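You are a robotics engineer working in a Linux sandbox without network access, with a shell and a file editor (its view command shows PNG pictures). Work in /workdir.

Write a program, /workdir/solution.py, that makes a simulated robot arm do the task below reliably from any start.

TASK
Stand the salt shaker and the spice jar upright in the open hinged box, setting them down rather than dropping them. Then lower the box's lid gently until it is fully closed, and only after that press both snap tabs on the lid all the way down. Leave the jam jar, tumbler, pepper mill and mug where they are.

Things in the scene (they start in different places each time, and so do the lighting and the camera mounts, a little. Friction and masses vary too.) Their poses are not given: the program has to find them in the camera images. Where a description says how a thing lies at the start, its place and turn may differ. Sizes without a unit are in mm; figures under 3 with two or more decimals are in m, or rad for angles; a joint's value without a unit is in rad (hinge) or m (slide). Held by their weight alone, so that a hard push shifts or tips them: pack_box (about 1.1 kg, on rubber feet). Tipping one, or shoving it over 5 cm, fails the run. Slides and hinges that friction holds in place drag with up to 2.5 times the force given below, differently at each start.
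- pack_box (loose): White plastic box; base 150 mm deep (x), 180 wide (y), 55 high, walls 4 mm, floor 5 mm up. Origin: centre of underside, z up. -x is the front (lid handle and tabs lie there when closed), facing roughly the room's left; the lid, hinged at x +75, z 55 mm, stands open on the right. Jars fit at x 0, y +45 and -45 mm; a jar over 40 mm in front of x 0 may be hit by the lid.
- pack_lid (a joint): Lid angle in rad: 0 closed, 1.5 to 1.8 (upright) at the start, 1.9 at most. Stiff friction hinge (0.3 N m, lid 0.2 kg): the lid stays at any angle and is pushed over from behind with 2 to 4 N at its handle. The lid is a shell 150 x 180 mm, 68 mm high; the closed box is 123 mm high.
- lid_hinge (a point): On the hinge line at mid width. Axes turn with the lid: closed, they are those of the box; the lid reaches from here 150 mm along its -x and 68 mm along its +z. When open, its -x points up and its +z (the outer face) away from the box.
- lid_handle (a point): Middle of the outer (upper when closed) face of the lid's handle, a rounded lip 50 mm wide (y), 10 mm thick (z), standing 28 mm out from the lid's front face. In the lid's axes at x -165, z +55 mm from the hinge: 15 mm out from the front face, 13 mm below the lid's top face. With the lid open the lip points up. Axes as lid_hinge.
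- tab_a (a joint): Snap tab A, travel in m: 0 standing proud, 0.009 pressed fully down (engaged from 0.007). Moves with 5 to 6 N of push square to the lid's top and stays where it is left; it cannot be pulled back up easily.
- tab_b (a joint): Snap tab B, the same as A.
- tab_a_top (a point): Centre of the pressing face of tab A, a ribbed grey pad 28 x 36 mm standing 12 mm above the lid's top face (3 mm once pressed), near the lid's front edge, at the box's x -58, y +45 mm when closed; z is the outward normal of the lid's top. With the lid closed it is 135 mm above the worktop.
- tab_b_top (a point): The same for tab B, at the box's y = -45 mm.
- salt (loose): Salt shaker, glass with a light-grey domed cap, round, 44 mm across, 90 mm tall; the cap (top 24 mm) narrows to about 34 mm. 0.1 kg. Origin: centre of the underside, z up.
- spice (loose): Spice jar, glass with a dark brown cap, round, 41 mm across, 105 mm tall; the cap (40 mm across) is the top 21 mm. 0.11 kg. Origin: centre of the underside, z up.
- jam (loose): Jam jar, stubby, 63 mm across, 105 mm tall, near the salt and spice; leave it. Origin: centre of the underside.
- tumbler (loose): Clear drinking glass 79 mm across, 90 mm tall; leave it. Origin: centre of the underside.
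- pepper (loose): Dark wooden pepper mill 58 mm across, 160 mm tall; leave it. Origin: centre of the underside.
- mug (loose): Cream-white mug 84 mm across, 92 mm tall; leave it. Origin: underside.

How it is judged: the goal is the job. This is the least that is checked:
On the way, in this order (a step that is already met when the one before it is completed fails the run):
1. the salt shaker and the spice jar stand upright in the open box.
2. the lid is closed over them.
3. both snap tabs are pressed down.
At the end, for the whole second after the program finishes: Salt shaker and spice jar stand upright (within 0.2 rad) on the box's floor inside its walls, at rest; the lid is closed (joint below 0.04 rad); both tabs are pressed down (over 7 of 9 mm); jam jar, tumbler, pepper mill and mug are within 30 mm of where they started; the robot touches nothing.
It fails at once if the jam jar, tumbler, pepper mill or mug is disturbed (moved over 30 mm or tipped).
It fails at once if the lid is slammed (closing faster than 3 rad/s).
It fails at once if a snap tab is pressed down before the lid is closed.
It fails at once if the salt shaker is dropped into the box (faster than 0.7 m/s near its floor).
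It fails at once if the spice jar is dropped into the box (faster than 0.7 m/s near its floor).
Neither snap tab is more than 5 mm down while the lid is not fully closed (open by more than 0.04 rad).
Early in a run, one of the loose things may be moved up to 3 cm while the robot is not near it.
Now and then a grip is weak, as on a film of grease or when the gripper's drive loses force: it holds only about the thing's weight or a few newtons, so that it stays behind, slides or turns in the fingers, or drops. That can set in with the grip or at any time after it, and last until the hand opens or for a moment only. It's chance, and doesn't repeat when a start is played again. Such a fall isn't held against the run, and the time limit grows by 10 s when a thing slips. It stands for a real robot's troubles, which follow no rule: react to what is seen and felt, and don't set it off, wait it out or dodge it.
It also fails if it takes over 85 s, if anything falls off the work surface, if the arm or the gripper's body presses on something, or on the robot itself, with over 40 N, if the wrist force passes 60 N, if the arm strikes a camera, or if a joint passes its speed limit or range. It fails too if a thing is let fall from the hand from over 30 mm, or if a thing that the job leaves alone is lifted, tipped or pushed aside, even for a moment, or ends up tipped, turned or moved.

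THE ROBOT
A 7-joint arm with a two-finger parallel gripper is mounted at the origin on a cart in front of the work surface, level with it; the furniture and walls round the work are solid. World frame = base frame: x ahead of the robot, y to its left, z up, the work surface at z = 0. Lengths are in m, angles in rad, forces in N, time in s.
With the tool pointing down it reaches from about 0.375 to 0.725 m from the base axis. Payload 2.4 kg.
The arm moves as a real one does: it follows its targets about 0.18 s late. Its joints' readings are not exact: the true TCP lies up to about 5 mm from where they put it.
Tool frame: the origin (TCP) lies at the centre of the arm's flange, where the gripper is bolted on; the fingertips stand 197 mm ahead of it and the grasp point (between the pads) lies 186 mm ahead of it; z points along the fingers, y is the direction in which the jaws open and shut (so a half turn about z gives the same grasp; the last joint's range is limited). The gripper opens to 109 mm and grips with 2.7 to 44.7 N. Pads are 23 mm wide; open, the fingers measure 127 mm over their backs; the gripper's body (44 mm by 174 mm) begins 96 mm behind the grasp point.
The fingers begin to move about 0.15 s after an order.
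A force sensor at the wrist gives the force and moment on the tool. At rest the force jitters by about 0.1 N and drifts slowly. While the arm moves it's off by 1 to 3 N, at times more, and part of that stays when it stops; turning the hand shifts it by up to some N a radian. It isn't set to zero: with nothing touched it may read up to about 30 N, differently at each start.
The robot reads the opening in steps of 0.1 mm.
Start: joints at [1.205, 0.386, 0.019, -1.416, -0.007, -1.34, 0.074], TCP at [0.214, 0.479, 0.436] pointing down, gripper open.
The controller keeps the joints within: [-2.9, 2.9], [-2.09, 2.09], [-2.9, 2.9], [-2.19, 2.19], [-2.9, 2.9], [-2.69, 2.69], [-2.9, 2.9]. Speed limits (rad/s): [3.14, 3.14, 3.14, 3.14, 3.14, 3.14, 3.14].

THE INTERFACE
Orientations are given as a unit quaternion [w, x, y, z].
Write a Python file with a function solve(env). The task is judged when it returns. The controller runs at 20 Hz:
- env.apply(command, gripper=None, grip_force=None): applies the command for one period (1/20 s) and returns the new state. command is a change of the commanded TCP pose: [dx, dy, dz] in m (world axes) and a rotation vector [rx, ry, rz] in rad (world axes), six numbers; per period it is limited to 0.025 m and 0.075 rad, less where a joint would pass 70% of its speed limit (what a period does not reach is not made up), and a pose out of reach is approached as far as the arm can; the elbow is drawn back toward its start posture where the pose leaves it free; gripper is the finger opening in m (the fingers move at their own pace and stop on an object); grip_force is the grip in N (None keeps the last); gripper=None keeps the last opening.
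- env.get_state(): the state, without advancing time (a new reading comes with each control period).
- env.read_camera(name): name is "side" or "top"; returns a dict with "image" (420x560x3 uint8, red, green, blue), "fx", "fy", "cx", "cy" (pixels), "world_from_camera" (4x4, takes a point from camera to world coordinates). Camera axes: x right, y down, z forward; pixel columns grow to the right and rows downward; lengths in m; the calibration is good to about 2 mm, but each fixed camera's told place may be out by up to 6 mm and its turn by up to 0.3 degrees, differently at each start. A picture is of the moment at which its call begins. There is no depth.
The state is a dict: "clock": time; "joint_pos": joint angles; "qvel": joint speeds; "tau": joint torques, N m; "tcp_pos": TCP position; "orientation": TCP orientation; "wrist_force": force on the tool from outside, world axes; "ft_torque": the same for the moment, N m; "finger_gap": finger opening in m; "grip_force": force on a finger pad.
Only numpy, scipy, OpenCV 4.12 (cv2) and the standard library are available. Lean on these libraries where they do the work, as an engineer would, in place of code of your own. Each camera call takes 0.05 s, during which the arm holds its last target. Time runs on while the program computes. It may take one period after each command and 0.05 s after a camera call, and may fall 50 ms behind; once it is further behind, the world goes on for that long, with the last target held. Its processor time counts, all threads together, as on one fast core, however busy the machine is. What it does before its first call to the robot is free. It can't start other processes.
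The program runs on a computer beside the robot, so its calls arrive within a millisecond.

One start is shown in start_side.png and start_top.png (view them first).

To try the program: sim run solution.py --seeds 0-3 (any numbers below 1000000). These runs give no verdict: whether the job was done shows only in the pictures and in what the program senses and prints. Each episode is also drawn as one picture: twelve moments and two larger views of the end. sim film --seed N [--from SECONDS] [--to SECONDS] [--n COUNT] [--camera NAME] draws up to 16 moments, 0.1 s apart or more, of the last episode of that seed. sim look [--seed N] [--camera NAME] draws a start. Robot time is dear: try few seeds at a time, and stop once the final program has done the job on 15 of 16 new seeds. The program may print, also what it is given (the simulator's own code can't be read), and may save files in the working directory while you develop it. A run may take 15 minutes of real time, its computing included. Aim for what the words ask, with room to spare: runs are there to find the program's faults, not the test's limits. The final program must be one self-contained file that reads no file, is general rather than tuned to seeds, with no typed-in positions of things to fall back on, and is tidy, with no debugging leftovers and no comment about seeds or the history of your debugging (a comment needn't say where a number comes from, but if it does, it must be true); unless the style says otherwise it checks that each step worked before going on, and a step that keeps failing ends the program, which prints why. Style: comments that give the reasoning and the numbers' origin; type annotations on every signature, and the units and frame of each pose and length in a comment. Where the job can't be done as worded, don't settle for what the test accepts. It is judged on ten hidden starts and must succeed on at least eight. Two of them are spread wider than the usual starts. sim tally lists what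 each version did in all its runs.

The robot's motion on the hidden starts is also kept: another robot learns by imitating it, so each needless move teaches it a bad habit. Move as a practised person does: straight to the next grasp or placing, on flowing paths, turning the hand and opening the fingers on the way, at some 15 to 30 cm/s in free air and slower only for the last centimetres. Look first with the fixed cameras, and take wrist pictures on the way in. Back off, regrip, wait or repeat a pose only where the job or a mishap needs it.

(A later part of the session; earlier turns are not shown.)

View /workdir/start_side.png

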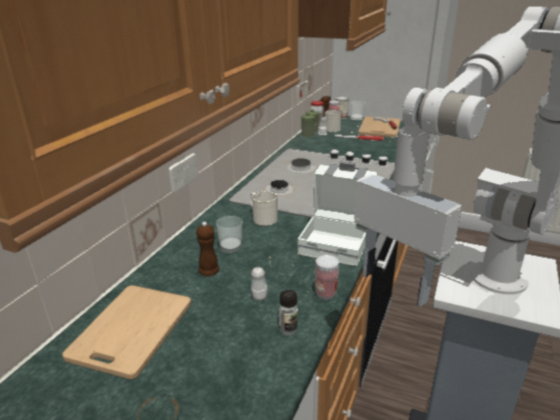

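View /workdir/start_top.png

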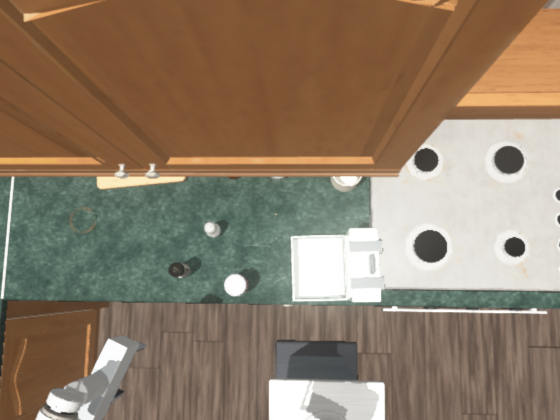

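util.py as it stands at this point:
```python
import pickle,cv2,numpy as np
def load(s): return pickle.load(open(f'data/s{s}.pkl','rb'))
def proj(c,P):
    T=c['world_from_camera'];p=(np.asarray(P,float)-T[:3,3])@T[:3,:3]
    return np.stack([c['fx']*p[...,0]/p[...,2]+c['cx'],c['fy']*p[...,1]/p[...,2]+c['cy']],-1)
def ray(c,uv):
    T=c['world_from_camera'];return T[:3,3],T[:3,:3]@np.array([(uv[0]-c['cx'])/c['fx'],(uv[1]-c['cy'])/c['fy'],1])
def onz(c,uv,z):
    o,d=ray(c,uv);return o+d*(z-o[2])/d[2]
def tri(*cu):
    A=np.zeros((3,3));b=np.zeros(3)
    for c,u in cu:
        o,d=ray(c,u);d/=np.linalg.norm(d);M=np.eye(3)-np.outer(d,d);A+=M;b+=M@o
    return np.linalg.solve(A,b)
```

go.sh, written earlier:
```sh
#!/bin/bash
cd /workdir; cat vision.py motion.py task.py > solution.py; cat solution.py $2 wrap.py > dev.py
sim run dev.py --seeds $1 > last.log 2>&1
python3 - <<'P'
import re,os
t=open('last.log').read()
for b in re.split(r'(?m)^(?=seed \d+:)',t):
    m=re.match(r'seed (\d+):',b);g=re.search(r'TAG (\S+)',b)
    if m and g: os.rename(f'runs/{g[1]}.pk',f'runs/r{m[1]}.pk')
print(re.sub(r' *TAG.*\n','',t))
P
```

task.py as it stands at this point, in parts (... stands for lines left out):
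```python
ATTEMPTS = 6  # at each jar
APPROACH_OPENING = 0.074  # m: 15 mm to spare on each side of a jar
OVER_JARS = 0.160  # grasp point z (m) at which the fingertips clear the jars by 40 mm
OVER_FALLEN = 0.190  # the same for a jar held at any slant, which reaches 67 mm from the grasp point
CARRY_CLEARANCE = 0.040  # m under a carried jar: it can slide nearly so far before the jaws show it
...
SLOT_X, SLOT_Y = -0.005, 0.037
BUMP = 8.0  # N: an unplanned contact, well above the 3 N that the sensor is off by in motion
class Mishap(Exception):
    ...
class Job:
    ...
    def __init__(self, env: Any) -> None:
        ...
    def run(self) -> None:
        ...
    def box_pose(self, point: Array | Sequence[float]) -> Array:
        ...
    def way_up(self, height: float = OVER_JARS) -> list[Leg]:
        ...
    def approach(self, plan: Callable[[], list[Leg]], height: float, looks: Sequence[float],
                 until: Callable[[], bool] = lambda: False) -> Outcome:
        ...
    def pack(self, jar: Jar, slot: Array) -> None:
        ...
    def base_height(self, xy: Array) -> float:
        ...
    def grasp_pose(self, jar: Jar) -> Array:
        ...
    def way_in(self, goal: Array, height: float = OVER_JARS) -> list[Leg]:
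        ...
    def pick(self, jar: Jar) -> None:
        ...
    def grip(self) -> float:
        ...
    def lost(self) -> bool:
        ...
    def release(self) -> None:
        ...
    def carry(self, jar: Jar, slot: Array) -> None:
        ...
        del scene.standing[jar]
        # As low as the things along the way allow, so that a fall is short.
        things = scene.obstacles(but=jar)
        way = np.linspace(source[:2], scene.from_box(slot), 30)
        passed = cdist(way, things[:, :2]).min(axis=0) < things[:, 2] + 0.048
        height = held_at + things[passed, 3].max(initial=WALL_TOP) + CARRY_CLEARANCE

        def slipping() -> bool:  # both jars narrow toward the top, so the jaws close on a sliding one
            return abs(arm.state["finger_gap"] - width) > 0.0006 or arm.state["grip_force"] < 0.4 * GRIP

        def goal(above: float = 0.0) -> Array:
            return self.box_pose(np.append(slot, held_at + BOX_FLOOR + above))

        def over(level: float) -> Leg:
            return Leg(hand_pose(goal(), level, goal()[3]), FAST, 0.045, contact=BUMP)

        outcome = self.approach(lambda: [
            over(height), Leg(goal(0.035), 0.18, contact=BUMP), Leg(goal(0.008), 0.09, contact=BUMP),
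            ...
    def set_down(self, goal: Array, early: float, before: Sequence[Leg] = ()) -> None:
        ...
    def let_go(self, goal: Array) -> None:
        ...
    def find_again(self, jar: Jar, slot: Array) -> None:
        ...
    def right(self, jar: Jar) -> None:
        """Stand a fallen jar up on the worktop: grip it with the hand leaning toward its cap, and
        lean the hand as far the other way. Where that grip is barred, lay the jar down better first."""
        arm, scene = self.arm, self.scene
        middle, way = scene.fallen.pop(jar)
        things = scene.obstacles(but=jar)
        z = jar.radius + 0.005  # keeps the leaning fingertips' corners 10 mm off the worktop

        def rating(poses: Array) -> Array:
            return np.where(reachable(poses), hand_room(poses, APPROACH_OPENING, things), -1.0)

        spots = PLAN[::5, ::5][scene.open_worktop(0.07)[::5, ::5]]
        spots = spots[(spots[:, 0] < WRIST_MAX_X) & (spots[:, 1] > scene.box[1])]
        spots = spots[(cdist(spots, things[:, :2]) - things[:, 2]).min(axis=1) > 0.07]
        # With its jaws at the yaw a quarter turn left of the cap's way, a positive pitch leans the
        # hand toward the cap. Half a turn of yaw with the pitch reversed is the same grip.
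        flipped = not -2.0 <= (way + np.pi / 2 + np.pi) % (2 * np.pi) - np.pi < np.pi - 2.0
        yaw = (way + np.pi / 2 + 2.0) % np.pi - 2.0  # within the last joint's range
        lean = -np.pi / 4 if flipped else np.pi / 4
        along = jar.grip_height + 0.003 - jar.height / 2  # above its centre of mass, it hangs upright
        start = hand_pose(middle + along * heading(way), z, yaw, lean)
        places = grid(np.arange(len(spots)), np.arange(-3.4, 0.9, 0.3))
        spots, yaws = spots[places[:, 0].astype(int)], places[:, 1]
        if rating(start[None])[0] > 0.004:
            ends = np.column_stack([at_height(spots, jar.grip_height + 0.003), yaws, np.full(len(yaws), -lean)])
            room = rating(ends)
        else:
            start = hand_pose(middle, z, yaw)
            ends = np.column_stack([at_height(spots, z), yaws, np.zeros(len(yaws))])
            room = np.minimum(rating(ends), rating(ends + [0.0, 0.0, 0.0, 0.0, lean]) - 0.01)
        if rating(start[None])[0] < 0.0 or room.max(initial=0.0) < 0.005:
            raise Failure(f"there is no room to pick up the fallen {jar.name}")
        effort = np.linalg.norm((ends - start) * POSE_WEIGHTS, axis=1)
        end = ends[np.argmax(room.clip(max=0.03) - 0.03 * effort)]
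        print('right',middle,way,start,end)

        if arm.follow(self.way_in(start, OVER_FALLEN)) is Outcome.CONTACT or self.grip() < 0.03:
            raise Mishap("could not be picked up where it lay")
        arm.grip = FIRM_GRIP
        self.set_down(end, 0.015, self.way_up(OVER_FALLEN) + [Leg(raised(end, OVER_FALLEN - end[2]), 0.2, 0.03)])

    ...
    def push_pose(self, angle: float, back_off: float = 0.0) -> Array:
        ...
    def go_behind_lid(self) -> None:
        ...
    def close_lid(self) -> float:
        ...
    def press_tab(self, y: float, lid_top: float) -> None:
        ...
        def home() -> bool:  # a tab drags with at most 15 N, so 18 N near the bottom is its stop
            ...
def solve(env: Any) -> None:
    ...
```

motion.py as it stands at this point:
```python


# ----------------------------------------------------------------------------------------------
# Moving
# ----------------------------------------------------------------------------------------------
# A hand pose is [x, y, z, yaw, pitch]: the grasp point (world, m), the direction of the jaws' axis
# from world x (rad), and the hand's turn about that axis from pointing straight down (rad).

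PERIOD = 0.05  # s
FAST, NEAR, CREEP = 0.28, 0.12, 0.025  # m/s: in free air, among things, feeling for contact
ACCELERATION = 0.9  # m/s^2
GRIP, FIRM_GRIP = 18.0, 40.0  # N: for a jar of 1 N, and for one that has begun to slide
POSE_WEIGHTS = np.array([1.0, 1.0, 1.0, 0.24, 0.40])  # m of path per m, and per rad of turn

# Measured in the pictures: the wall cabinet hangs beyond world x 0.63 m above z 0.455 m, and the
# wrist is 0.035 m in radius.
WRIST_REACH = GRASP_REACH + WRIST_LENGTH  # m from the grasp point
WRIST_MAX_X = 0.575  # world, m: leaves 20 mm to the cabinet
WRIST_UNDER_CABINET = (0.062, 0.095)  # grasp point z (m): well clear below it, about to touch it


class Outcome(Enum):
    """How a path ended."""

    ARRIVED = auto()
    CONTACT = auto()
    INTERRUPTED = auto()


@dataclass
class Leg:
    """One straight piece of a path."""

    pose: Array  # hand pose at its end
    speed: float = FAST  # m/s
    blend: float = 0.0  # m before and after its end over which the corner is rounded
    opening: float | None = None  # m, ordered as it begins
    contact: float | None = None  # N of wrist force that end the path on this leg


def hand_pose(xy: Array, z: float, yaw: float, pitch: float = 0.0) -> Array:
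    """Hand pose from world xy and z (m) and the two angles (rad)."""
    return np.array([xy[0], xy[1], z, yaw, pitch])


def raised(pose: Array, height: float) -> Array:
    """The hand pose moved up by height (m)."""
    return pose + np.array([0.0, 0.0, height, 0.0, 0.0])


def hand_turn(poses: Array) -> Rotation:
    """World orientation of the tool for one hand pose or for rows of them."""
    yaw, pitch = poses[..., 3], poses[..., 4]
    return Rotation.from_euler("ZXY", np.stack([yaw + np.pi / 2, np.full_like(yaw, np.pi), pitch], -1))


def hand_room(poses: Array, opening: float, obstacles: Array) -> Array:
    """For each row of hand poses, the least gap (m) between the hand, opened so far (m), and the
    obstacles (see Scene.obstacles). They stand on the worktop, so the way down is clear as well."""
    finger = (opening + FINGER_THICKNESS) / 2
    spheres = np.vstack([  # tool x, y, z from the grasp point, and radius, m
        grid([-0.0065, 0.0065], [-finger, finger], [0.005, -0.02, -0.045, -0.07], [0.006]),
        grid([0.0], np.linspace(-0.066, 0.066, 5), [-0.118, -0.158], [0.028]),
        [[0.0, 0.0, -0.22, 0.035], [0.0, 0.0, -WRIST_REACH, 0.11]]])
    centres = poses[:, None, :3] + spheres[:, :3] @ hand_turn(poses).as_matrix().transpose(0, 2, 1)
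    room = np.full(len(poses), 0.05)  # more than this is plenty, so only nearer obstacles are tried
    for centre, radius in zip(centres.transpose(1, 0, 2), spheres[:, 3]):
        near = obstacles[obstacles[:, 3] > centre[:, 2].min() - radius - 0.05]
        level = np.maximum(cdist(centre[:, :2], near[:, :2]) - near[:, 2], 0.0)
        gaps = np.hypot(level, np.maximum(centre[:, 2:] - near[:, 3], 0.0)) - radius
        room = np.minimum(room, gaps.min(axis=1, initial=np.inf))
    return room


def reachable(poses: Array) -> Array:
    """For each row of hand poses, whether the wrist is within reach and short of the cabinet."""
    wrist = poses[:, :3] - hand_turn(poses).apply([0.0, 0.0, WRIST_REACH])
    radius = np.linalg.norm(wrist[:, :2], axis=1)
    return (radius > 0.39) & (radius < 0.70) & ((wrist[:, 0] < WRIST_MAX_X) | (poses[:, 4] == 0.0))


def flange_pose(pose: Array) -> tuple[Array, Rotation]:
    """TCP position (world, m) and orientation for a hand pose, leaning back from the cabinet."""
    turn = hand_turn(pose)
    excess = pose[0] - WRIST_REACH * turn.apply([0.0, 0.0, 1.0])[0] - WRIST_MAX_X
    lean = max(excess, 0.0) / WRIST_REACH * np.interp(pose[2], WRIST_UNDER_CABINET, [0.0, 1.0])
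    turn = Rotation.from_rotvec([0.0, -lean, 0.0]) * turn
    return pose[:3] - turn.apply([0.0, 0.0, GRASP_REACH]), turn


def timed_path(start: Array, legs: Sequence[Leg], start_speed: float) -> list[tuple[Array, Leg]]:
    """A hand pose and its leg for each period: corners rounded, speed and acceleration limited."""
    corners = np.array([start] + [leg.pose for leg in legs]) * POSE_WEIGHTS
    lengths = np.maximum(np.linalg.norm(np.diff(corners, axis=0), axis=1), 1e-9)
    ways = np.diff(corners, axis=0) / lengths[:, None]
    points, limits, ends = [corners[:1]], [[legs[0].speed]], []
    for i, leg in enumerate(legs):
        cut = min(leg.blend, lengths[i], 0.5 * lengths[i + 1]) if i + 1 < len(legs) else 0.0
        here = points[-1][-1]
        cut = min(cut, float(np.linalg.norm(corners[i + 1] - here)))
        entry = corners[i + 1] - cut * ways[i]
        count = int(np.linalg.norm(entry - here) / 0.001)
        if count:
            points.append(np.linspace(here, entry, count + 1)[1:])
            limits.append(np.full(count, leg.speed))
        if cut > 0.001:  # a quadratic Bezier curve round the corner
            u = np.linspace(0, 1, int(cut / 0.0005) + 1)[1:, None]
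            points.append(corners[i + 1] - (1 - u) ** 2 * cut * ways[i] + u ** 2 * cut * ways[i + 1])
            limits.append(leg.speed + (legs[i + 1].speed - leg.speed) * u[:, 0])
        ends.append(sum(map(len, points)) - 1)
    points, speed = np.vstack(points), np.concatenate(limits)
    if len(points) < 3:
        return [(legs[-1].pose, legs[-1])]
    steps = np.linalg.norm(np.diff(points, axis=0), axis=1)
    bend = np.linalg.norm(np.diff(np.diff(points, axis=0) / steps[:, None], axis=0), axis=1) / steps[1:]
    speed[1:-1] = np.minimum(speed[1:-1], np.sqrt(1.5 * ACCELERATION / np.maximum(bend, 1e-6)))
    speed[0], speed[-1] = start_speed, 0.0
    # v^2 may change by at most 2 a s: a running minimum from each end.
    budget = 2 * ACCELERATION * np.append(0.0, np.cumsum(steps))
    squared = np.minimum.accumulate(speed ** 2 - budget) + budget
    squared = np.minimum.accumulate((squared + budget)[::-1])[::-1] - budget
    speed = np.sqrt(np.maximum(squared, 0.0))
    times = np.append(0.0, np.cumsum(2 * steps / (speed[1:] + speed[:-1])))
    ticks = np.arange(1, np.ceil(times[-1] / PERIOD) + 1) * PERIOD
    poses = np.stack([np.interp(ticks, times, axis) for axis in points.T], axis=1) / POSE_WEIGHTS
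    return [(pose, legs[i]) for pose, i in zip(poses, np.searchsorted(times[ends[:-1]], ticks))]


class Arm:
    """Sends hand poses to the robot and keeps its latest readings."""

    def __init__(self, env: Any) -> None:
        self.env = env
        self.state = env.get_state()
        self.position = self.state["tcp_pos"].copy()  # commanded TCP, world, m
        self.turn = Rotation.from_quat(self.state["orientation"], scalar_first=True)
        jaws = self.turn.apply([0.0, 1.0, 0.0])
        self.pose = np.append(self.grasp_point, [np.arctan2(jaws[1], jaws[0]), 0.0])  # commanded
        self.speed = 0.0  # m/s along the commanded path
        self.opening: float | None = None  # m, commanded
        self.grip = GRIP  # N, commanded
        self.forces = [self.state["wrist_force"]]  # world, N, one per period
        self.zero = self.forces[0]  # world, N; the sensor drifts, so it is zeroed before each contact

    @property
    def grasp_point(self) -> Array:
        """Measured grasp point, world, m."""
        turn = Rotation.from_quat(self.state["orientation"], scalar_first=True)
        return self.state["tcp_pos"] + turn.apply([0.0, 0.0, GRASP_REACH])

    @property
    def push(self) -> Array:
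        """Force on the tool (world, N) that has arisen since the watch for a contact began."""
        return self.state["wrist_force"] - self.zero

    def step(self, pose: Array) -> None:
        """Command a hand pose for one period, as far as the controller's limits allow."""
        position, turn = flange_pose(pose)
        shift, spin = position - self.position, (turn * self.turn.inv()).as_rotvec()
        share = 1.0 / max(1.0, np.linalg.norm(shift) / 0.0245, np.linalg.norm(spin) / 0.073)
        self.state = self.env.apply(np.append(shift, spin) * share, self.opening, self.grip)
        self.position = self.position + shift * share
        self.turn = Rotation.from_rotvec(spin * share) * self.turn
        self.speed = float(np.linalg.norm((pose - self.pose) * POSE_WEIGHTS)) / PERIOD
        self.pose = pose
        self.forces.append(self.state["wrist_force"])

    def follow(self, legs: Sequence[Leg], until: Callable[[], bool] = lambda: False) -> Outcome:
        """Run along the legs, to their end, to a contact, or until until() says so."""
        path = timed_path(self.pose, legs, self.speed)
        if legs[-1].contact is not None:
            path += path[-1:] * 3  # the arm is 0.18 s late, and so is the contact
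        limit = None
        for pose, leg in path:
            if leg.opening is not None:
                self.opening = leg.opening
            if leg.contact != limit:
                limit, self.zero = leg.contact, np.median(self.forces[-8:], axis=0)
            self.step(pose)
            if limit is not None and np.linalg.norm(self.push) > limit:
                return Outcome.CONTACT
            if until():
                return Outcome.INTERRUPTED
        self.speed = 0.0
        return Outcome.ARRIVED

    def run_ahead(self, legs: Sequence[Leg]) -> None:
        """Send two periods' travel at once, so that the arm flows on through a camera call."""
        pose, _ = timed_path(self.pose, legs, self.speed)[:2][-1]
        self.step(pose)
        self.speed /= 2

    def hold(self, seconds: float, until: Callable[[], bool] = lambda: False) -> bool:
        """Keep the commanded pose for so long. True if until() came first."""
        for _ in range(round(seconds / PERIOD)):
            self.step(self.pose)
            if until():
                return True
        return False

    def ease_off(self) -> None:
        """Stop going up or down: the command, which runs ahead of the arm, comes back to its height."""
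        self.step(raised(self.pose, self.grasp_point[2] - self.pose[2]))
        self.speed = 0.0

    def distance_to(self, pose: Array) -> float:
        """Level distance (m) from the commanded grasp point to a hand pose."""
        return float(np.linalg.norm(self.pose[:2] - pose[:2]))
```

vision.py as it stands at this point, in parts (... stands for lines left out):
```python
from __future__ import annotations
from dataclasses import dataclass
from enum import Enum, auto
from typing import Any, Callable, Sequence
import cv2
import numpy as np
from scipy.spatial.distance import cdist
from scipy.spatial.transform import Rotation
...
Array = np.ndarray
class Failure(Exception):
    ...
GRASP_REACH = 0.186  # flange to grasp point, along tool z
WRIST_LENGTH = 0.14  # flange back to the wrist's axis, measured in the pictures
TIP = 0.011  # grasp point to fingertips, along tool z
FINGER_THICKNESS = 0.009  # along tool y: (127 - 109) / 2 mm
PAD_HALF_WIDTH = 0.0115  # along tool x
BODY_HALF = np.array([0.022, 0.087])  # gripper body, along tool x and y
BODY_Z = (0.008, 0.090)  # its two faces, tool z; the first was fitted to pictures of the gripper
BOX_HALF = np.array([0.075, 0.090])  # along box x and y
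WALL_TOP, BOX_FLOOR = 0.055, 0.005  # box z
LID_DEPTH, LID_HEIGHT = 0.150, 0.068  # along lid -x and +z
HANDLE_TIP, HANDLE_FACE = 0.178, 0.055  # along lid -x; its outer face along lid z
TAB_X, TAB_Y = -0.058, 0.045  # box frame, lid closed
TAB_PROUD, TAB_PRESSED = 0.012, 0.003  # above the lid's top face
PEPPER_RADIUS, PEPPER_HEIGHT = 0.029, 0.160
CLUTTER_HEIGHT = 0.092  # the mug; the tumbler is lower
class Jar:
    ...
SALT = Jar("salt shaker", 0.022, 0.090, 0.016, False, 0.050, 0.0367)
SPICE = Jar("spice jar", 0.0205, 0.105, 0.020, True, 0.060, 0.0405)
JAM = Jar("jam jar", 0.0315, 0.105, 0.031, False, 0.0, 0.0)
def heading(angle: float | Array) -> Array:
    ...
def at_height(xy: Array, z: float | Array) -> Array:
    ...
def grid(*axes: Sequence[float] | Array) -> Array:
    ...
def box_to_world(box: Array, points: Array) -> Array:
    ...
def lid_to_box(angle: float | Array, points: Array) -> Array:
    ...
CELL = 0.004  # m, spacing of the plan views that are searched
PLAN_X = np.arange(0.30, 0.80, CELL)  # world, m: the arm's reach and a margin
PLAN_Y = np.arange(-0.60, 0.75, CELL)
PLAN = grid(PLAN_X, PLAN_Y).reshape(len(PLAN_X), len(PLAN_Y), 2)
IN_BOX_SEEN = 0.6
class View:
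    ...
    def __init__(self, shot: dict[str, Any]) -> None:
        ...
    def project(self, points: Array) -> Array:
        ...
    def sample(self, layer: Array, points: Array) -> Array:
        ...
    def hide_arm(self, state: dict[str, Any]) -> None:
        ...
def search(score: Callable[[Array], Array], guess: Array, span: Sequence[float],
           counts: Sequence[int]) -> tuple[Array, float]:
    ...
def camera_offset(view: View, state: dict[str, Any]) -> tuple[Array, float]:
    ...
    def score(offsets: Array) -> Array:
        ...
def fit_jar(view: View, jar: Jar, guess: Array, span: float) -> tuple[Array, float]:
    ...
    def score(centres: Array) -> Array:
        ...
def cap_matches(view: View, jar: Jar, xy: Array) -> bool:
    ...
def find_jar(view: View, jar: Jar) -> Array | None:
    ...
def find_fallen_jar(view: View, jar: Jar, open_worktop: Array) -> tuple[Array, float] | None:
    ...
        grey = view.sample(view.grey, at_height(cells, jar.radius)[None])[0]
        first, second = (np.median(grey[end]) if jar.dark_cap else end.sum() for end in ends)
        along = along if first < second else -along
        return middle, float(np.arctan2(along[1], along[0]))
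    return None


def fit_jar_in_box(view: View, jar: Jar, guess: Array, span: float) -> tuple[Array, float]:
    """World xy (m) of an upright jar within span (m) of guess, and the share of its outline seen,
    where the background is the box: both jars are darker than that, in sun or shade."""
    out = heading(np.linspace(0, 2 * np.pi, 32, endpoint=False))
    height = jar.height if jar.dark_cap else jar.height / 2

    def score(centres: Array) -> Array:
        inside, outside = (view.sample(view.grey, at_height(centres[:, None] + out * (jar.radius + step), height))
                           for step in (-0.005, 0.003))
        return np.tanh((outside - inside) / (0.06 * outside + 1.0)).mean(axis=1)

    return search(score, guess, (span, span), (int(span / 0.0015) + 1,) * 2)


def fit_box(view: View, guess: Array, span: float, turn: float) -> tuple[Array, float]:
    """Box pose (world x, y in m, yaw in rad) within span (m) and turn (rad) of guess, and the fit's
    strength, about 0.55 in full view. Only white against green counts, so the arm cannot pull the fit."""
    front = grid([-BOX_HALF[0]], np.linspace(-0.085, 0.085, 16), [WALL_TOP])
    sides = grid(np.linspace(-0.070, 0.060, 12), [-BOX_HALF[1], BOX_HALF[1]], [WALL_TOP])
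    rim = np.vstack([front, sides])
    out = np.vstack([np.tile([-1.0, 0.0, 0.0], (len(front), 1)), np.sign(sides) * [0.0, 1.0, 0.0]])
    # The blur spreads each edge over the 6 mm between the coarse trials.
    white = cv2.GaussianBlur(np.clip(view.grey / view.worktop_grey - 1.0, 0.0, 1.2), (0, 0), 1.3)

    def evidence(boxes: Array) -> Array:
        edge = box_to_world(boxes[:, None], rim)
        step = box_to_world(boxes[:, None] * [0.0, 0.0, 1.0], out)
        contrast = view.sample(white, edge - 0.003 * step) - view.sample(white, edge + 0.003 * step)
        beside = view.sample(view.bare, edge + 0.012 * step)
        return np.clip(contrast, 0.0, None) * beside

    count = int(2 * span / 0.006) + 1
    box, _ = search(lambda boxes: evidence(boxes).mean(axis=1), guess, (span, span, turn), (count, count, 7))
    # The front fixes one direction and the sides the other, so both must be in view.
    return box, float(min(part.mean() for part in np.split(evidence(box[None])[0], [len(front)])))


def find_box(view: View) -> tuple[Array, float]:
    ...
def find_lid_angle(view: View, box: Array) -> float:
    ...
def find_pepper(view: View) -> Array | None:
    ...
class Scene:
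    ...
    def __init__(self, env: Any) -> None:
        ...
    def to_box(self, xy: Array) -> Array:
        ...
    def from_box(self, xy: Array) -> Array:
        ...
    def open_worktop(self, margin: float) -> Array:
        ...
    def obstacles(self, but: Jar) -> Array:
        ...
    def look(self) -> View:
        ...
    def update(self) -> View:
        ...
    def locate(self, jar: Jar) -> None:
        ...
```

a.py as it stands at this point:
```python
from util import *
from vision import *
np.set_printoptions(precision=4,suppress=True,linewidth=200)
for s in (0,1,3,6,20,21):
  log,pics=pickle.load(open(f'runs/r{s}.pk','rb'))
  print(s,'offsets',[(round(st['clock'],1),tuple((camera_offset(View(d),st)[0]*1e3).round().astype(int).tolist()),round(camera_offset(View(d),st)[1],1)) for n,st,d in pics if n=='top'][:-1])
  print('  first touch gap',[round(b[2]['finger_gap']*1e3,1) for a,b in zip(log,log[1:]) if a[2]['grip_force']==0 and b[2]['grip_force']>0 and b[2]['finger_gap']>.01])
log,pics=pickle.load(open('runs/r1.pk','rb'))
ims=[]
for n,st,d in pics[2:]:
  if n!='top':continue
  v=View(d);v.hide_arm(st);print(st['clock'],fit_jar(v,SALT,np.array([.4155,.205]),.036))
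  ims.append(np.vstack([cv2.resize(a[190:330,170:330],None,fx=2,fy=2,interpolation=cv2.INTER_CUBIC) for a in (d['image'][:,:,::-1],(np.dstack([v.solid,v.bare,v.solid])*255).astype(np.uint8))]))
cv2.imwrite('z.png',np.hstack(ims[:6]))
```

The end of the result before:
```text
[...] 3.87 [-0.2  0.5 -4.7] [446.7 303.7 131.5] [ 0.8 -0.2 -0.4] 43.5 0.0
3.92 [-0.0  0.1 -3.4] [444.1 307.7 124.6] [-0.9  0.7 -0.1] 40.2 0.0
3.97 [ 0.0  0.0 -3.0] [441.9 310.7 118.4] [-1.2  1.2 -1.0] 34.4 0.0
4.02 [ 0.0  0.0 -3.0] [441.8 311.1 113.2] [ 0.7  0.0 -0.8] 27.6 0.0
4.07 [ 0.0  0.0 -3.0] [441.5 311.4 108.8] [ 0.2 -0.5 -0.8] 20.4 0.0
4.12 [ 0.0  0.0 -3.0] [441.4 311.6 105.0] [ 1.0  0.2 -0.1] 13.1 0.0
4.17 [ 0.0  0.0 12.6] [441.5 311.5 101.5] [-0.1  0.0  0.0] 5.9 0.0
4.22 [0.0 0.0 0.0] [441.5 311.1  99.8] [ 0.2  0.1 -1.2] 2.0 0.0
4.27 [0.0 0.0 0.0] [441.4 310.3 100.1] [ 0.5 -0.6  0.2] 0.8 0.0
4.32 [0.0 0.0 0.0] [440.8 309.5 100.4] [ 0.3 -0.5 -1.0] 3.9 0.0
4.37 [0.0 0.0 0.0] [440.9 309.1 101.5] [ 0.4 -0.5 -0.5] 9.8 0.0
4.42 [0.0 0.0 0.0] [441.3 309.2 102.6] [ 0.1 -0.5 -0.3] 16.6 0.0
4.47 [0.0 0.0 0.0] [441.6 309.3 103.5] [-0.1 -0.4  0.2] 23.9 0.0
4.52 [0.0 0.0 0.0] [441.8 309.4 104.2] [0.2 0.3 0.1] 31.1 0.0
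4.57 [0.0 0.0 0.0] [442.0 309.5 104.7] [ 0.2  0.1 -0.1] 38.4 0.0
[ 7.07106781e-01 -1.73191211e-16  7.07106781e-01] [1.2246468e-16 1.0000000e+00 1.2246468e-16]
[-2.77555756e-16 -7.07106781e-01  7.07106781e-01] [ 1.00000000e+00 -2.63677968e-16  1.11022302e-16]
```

```bash
cd /workdir; python3 - <<'E'
s=open('task.py').read()
s=s.replace("np.arange(-3.4, 0.9, 0.3)","np.arange(-3.0, 0.9, 0.3)")
s=s.replace('''        def slipping() -> bool:  # both jars narrow toward the top, so the jaws close on a sliding one
            return abs(arm.state["finger_gap"] - width) > 0.0006 or arm.state["grip_force"] < 0.4 * GRIP
''','''        def slipping() -> bool:
            # Both jars narrow toward the top, so the jaws close on a sliding one. The pad's force
            # dips for one reading as a jar leaves the worktop; two in a row are a weak grip.
            weak = all(state["grip_force"] < 0.3 * GRIP for state in arm.history[-2:])
            return weak or abs(arm.state["finger_gap"] - width) > 0.0008
''')
open('task.py','w').write(s)
s=open('motion.py').read()
s=s.replace('''        self.forces = [self.state["wrist_force"]]  # world, N, one per period
        self.zero = self.forces[0] ''','''        self.history = [self.state]  # one state per period
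        self.zero = self.state["wrist_force"] ''')
s=s.replace('self.forces.append(self.state["wrist_force"])','self.history.append(self.state)')
s=s.replace('''                limit, self.zero = leg.contact, np.median(self.forces[-8:], axis=0)''','''                limit = leg.contact
                self.zero = np.median([state["wrist_force"] for state in self.history[-8:]], axis=0)''')
open('motion.py','w').write(s)
E
./go.sh 32,33,35,36,37 "dbg.py par.py drop.py" | grep -v -E "printed"
```

```text
seed 32: ran (58.23 s, 0.57 s of it while the program computed)
  peaks (forces smoothed over 0.04 s; joint_speed as a share of its limit): {'wrist_N': 25.37, 'joint_speed': 0.44}
    DROP 1 28
    moved 1.32 {'salt': array([ -9., -28.])}
    The salt shaker slides in the fingers.
    The salt shaker slipped out of the fingers.
    right [0.5398 0.2917] 0.5277842703874047 [ 0.5398  0.2917  0.027  -1.043   0.    ] [ 0.44   0.54   0.027 -2.7    0.   ]
    right [0.442  0.5391] -1.1344341275833192 [0.4454 0.5318 0.027  0.4364 0.7854] [ 0.44    0.54    0.053  -2.7    -0.7854]
    set Outcome.CONTACT 41.175 0.0365 [ 0.0017  0.0015 -0.0003]
    set Outcome.CONTACT 47.875 0.0405 [ 0.0025  0.0007 -0.001 ]
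    inbox [('salt', array([8., 2.]), 0.97), ('spic', array([ 2., -5.]), 1.0)]
    lid Outcome.CONTACT 52.475 [ 0.0012  0.0024 -0.0024]
    tab 54.175 -4.7515875832709886e-05 0.008952505096708474 [-6.0216 -1.2073 25.4809]
    tab 56.025 -0.00012542117829822397 0.009290013571996464 [-5.5877  0.0535 24.4677]
    Done: both jars packed, lid closed, both tabs pressed.
seed 33: ran (55.88 s, 0.57 s of it while the program computed)
  peaks (forces smoothed over 0.04 s; joint_speed as a share of its limit): {'wrist_N': 24.86, 'joint_speed': 0.33}
    DROP 1 18
    moved 1.82 {'salt': array([ 7., 14.])}
    The salt shaker slides in the fingers.
    The salt shaker slipped out of the fingers.
    right [0.5338 0.1861] -1.9030558657839913 [ 0.5338  0.1861  0.027  -0.3323  0.    ] [ 0.44   0.52   0.027 -1.2    0.   ]
    right [0.4469 0.519 ] -2.7525947190111197 [ 0.4395  0.5159  0.027  -1.1818  0.7854] [ 0.44    0.56    0.053  -2.7    -0.7854]
    set Outcome.CONTACT 38.425 0.036875 [ 0.0015 -0.     -0.0005]
    set Outcome.CONTACT 45.225 0.0405 [ 0.0003  0.0005 -0.0007]
    inbox [('salt', array([-1.,  2.]), 1.0), ('spic', array([ 1., -5.]), 1.0)]
    lid Outcome.CONTACT 50.125 [ 0.0014  0.     -0.0025]
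    tab 51.825 0.00011228153263534435 0.009082492697956357 [-6.7661 -0.6928 25.6847]
    tab 53.675 -0.00019265626732462016 0.009229492631193797 [-5.0374 -0.6512 25.1793]
    Done: both jars packed, lid closed, both tabs pressed.
seed 35: ran (57.34 s, 0.64 s of it while the program computed)
  peaks (forces smoothed over 0.04 s; joint_speed as a share of its limit): {'wrist_N': 26.21, 'joint_speed': 0.43}
    DROP 1 15
    The salt shaker slides in the fingers.
    The salt shaker slipped out of the fingers.
    moved 7.47 {'box': array([-15.,  20., -10.])}
    right [0.4312 0.1588] -1.3304023500946356 [0.4312 0.1588 0.027  0.2404 0.    ] [ 0.44   0.2    0.027 -2.1    0.   ]
    right [0.4438 0.1976] 2.5852331774421535 [ 0.437   0.2018  0.027   1.0144 -0.7854] [0.44   0.58   0.053  0.6    0.7854]
    set Outcome.CONTACT 40.2417 0.037125 [0.0011 0.0011 0.0001]
    set Outcome.CONTACT 47.1417 0.0405 [ 0.002   0.001  -0.0009]
    inbox [('salt', array([2., 2.]), 1.0), ('spic', array([-2.,  1.]), 1.0)]
    lid Outcome.CONTACT 51.6917 [ 0.0008  0.0021 -0.0023]
    tab 53.3417 0.00017568485767252562 0.009077690728104937 [-6.6755  1.1515 26.6923]
    tab 55.1417 -0.00015123630750393802 0.009155703220720735 [-5.029  -0.1562 24.4849]
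    Done: both jars packed, lid closed, both tabs pressed.
seed 36: ran (55.77 s, 1.07 s of it while the program computed)
  peaks (forces smoothed over 0.04 s; joint_speed as a share of its limit): {'wrist_N': 27.45, 'joint_speed': 0.38}
    DROP 1 14
    The spice jar slides in the fingers.
    The spice jar slipped out of the fingers.
    right [0.5148 0.2076] -0.46293247337902094 [0.5148 0.2076 0.0255 1.1079 0.    ] [ 0.52    0.22    0.0255 -1.8     0.    ]
    right [0.5232 0.2186] 2.9211027424318057 [ 0.513   0.2209  0.0255 -1.7913  0.7854] [ 0.46    0.32    0.063  -2.7    -0.7854]
    set Outcome.CONTACT 39.4917 0.0405 [ 0.0022  0.0007 -0.0008]
    set Outcome.CONTACT 45.4917 0.037125 [ 0.0013  0.     -0.0005]
    inbox [('spic', array([-5., -1.]), 1.0), ('salt', array([-1.,  3.]), 1.0)]
    lid Outcome.CONTACT 50.0417 [ 0.0013  0.0016 -0.0024]
    tab 51.6917 0.00024223160962169588 0.00923976762190526 [-6.2095 -0.5352 26.718 ]
    tab 53.4917 2.520630877772545e-06 0.009264982222939144 [-3.3271  0.2294 22.274 ]
    Done: both jars packed, lid closed, both tabs pressed.
seed 37: ran (24.07 s, 0.27 s of it while the program computed)
  peaks (forces smoothed over 0.04 s; joint_speed as a share of its limit): {'wrist_N': 30.81, 'joint_speed': 0.36}
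    DROP 1 21
    The spice jar slides in the fingers.
    The spice jar slipped out of the fingers.
    set Outcome.CONTACT 13.5167 0.036875 [ 0.0011  0.0022 -0.0005]
    inbox [('spic', array([18.,  2.]), 0.2), ('salt', array([0., 2.]), 1.0)]
    lid Outcome.CONTACT 18.3667 [ 0.0011  0.0022 -0.0022]
    tab 20.0667 0.00020204034532483872 0.00933048707752368 [-7.6881  0.7225 31.3737]
    tab 21.8667 -0.00026338264593339655 0.009130776140240715 [-3.396   0.5313 22.8844]
    Done: both jars packed, lid closed, both tabs pressed.
seed 32 drawn, picture: /workdir/pics/film_63_32.png
seed 33 drawn, picture: /workdir/pics/film_63_33.png
seed 35 drawn, picture: /workdir/pics/film_63_35.png
seed 36 drawn, picture: /workdir/pics/film_63_36.png
seed 37 drawn, picture: /workdir/pics/film_63_37.png
5 run
```

View /workdir/pics/film_63_36.png

```bash
cd /workdir; cat > a.py <<'E'
from util import *
log,pics=pickle.load(open('runs/r37.pk','rb'))
ims=[cv2.resize(d['image'][175:320,150:390,::-1],None,fx=2.5,fy=2.5,interpolation=cv2.INTER_CUBIC) for n,s,d in pics if n=='top' and s['clock']>4.5]
print([s['clock'] for n,s,d in pics])
cv2.imwrite('z.png',np.vstack([np.hstack(ims[:3]),np.hstack(ims[-4:-1])]))
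E
python3 a.py
```

View /workdir/z.png

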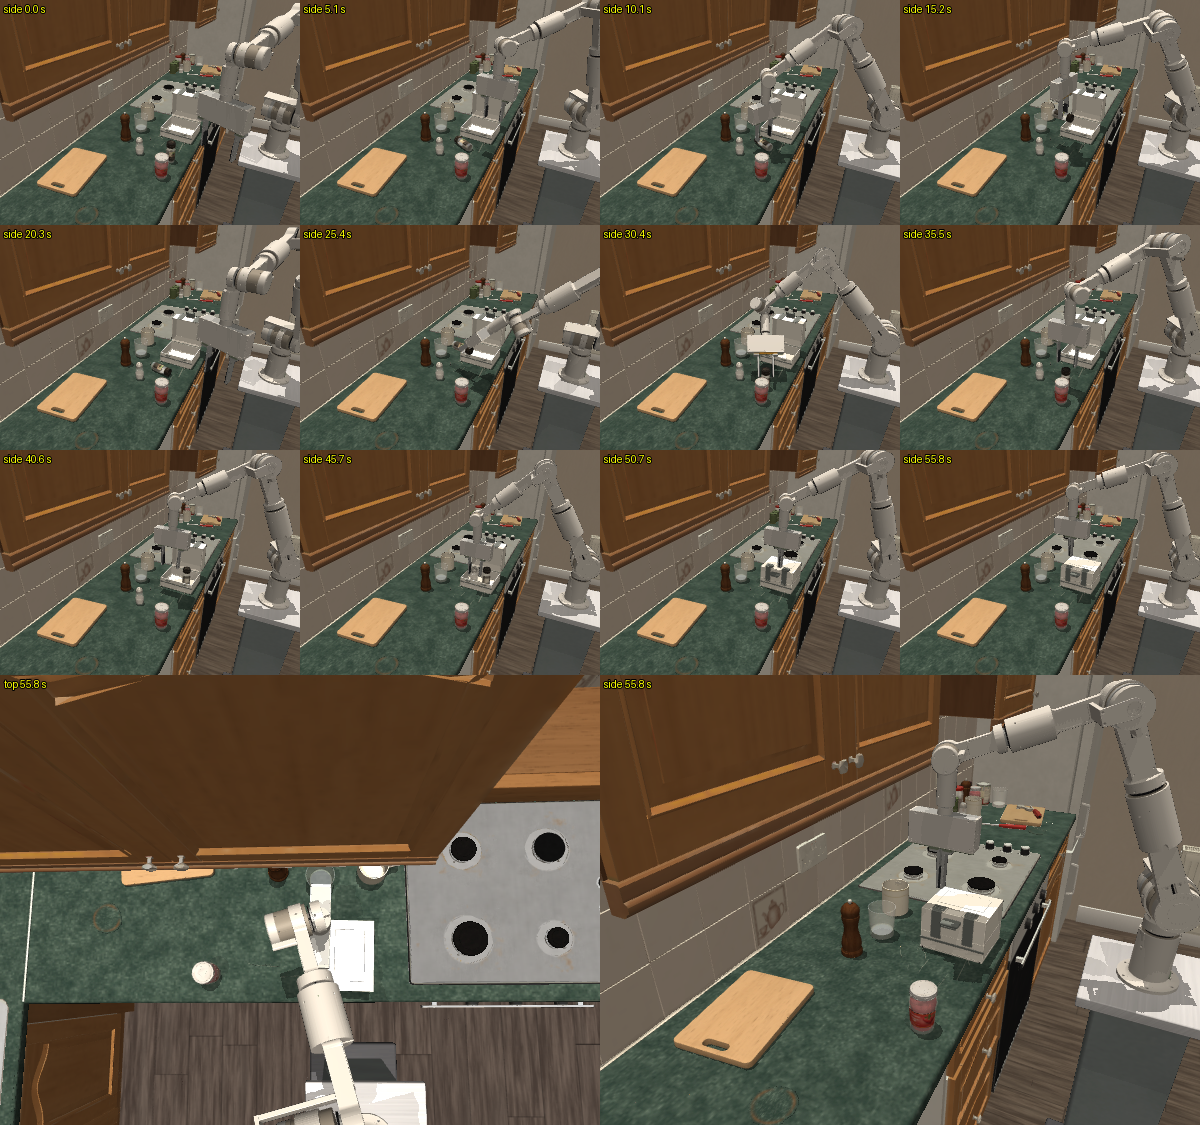

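```text
[0.0, 0.05, 0.1, 1.1667, 1.5667, 2.6667, 3.9667, 7.6667, 8.2167, 8.6167, 9.8167, 11.6167, 13.2667, 15.1167, 22.6667, 22.7167]
```

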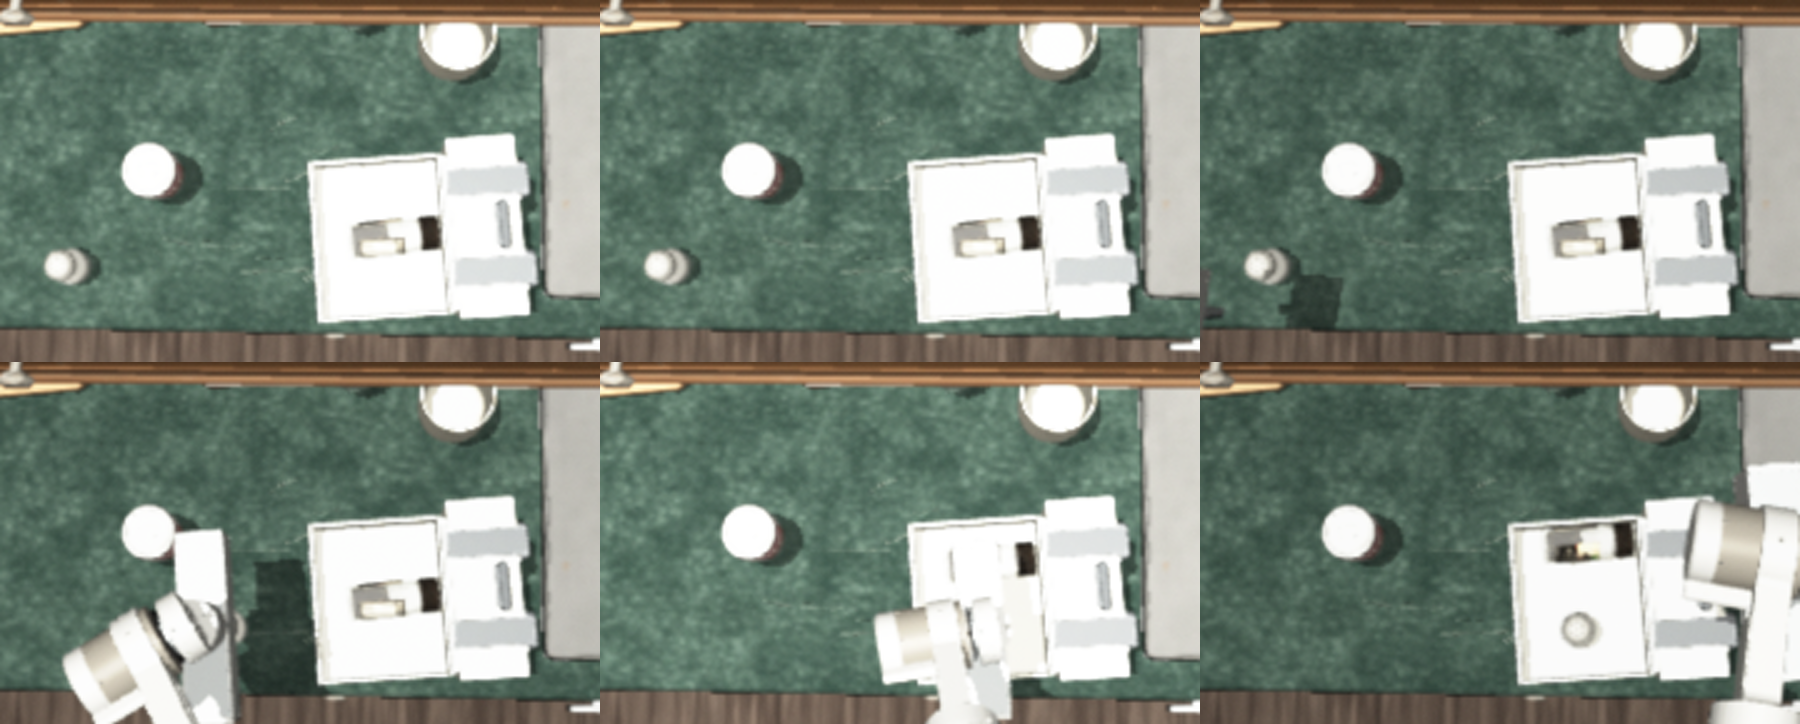

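```bash
cd /workdir; python3 - <<'E'
s=open('vision.py').read()
a=s.index("def fit_jar_in_box");b=s.index("def fit_box(")
s=s[:a]+'''def darker_inside(view: View, inside: Array, outside: Array) -> Array:
    """For rows of paired world points (m) along an outline, the share that is darker inside. Both
    jars are darker than the box, in sun or shade; a step of 6 % counts almost in full."""
    dark, light = view.sample(view.grey, inside), view.sample(view.grey, outside)
    return np.tanh((light - dark) / (0.06 * light + 1.0)).mean(axis=1)


def fit_jar_in_box(view: View, jar: Jar, guess: Array, span: float) -> tuple[Array, float]:
    """World xy (m) of a jar upright in the box within span (m) of guess, and the share of its outline seen."""
    out = heading(np.linspace(0, 2 * np.pi, 32, endpoint=False))
    height = jar.height if jar.dark_cap else jar.height / 2

    def score(centres: Array) -> Array:
        return darker_inside(view, *(at_height(centres[:, None] + out * (jar.radius + step), height)
                                     for step in (-0.005, 0.003)))

    return search(score, guess, (span, span), (int(span / 0.0015) + 1,) * 2)


def fit_fallen_in_box(view: View, jar: Jar, box: Array) -> tuple[Array, float]:
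    """Middle (world x, y in m) and foot-to-cap direction (rad) of a jar lying in the box, and the
    share of its outline seen."""
    def outline(step: float) -> Array:  # along and across the jar, m
        along = np.linspace(-0.4, 0.4, 9) * jar.height
        half = np.interp(along, [-0.01, 0.025], [jar.radius, jar.cap_radius]) + step
        ends = grid([-jar.height / 2 - step, jar.height / 2 + step], [-0.008, 0.0, 0.008])
        return at_height(np.vstack([np.column_stack([along, half]), np.column_stack([along, -half]), ends]),
                         BOX_FLOOR + jar.radius)

    def score(lies: Array) -> Array:
        share = darker_inside(view, *(box_to_world(lies[:, None], outline(step)) for step in (-0.005, 0.003)))
        cap = box_to_world(lies[:, None], np.array([[jar.height / 2 - 0.01, 0.0, BOX_FLOOR + jar.radius]]))
        return share - 0.1 * jar.dark_cap * view.sample(view.grey, cap)[:, 0] / 255  # tells the ends apart

    places = box_to_world(box, grid(np.arange(-0.050, 0.051, 0.004), np.arange(-0.064, 0.065, 0.004), [0.0]))
    lies = [at_height(places[:, :2], way) for way in np.arange(0, 2 * np.pi, 0.13)]
    best = np.vstack(lies)[np.argmax(np.concatenate([score(batch) for batch in lies]))]
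    return search(score, best, (0.004, 0.004, 0.13), (5, 5, 5))


'''+s[b:]
open('vision.py','w').write(s)
E
cat > a.py <<'E'
from util import *
from vision import *
import time,glob
np.set_printoptions(precision=3,suppress=True,linewidth=200)
for s,idx in((37,(7,13)),(32,(-3,)),(33,(-3,)),(35,(-3,)),(36,(-3,))):
  log,pics=pickle.load(open(f'runs/r{s}.pk','rb'))
  for i in idx:
    v=View(pics[i][2]);b=find_box(v)[0]
    for j in(SALT,SPICE):
      t=time.time();r=fit_fallen_in_box(v,j,b)
      print(s,i,j.name,r,max(fit_jar_in_box(v,j,g,.018)[1] for g in box_to_world(b,grid([-.035,0,.035],[-.051,-.017,.017,.051],[0]))[:,:2]),round(time.time()-t,2))
for f in sorted(glob.glob('runs/r*.pk')):
  log,pics=pickle.load(open(f,'rb'))
  F=np.array([s['wrist_force'] for c,g,s in log]);z=np.array([s['tcp_pos'][2] for c,g,s in log]);y=np.array([s['grip_force'] for c,g,s in log]);gap=np.array([s['finger_gap'] for c,g,s in log])
  ok=[i for i in range(30,len(F)) if z[i-30:i+1:1].min()>0 and z[i]>.275 and gap[i]>.02]
  hp=[np.linalg.norm(F[i]-np.median(F[i-8:i],0)) for i in ok];lp=[np.linalg.norm(F[i]-np.median(F[i-30:i-22],0)) for i in ok];hz=[abs(F[i,2]-np.median(F[i-8:i,2])) for i in ok]
  print(f,np.round([max(hp),max(lp),max(hz)],1))
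E
python3 a.py
```

```text
37 7 salt shaker (array([0.479, 0.033, 4.898]), 0.77088862657547) 0.8015434741973877 0.21
37 7 spice jar (array([0.477, 0.049, 4.902]), 0.8535820245742798) 0.8447133898735046 0.21
37 13 salt shaker (array([0.543, 0.044, 4.81 ]), 0.7798910140991211) 0.9996724128723145 0.21
37 13 spice jar (array([0.542, 0.056, 4.81 ]), 0.9271147847175598) 0.9996718168258667 0.22
32 -3 salt shaker (array([0.56 , 0.063, 0.211]), 0.7511771321296692) 1.0 0.21
32 -3 spice jar (array([0.507, 0.059, 6.316]), 0.7277072072029114) 1.0 0.21
33 -3 salt shaker (array([0.527, 0.044, 3.716]), 0.8088770508766174) 1.0 0.21
33 -3 spice jar (array([0.497, 0.05 , 2.768]), 0.7110434770584106) 1.0 0.21
35 -3 salt shaker (array([0.488, 0.044, 3.38 ]), 0.701068103313446) 0.999999463558197 0.22
35 -3 spice jar (array([0.49 , 0.043, 0.249]), 0.6594071984291077) 0.9999995231628418 0.23
36 -3 salt shaker (array([0.463, 0.057, 6.213]), 0.7465739846229553) 1.0 0.22
36 -3 spice jar (array([0.468, 0.056, 3.071]), 0.6492762565612793) 1.0 0.22
runs/r0.pk [4.  9.4 2.1]
runs/r1.pk [3.9 6.  2.6]
runs/r2.pk [3.  3.6 2. ]
runs/r20.pk [3.8 8.  2.4]
runs/r21.pk [3.4 4.4 2.1]
runs/r3.pk [2.8 5.7 2. ]
runs/r30.pk [ 3.5 11.8  2.2]
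runs/r31.pk [3.2 4.1 2.4]
runs/r32.pk [3.9 4.2 2.5]
runs/r33.pk [4.5 5.5 2. ]
runs/r34.pk [3.2 2.5 2.2]
runs/r35.pk [5.1 6.3 2.9]
runs/r36.pk [4.  5.  2.6]
runs/r37.pk [3.2 4.7 2.6]
runs/r6.pk [2.7 5.8 2. ]
```

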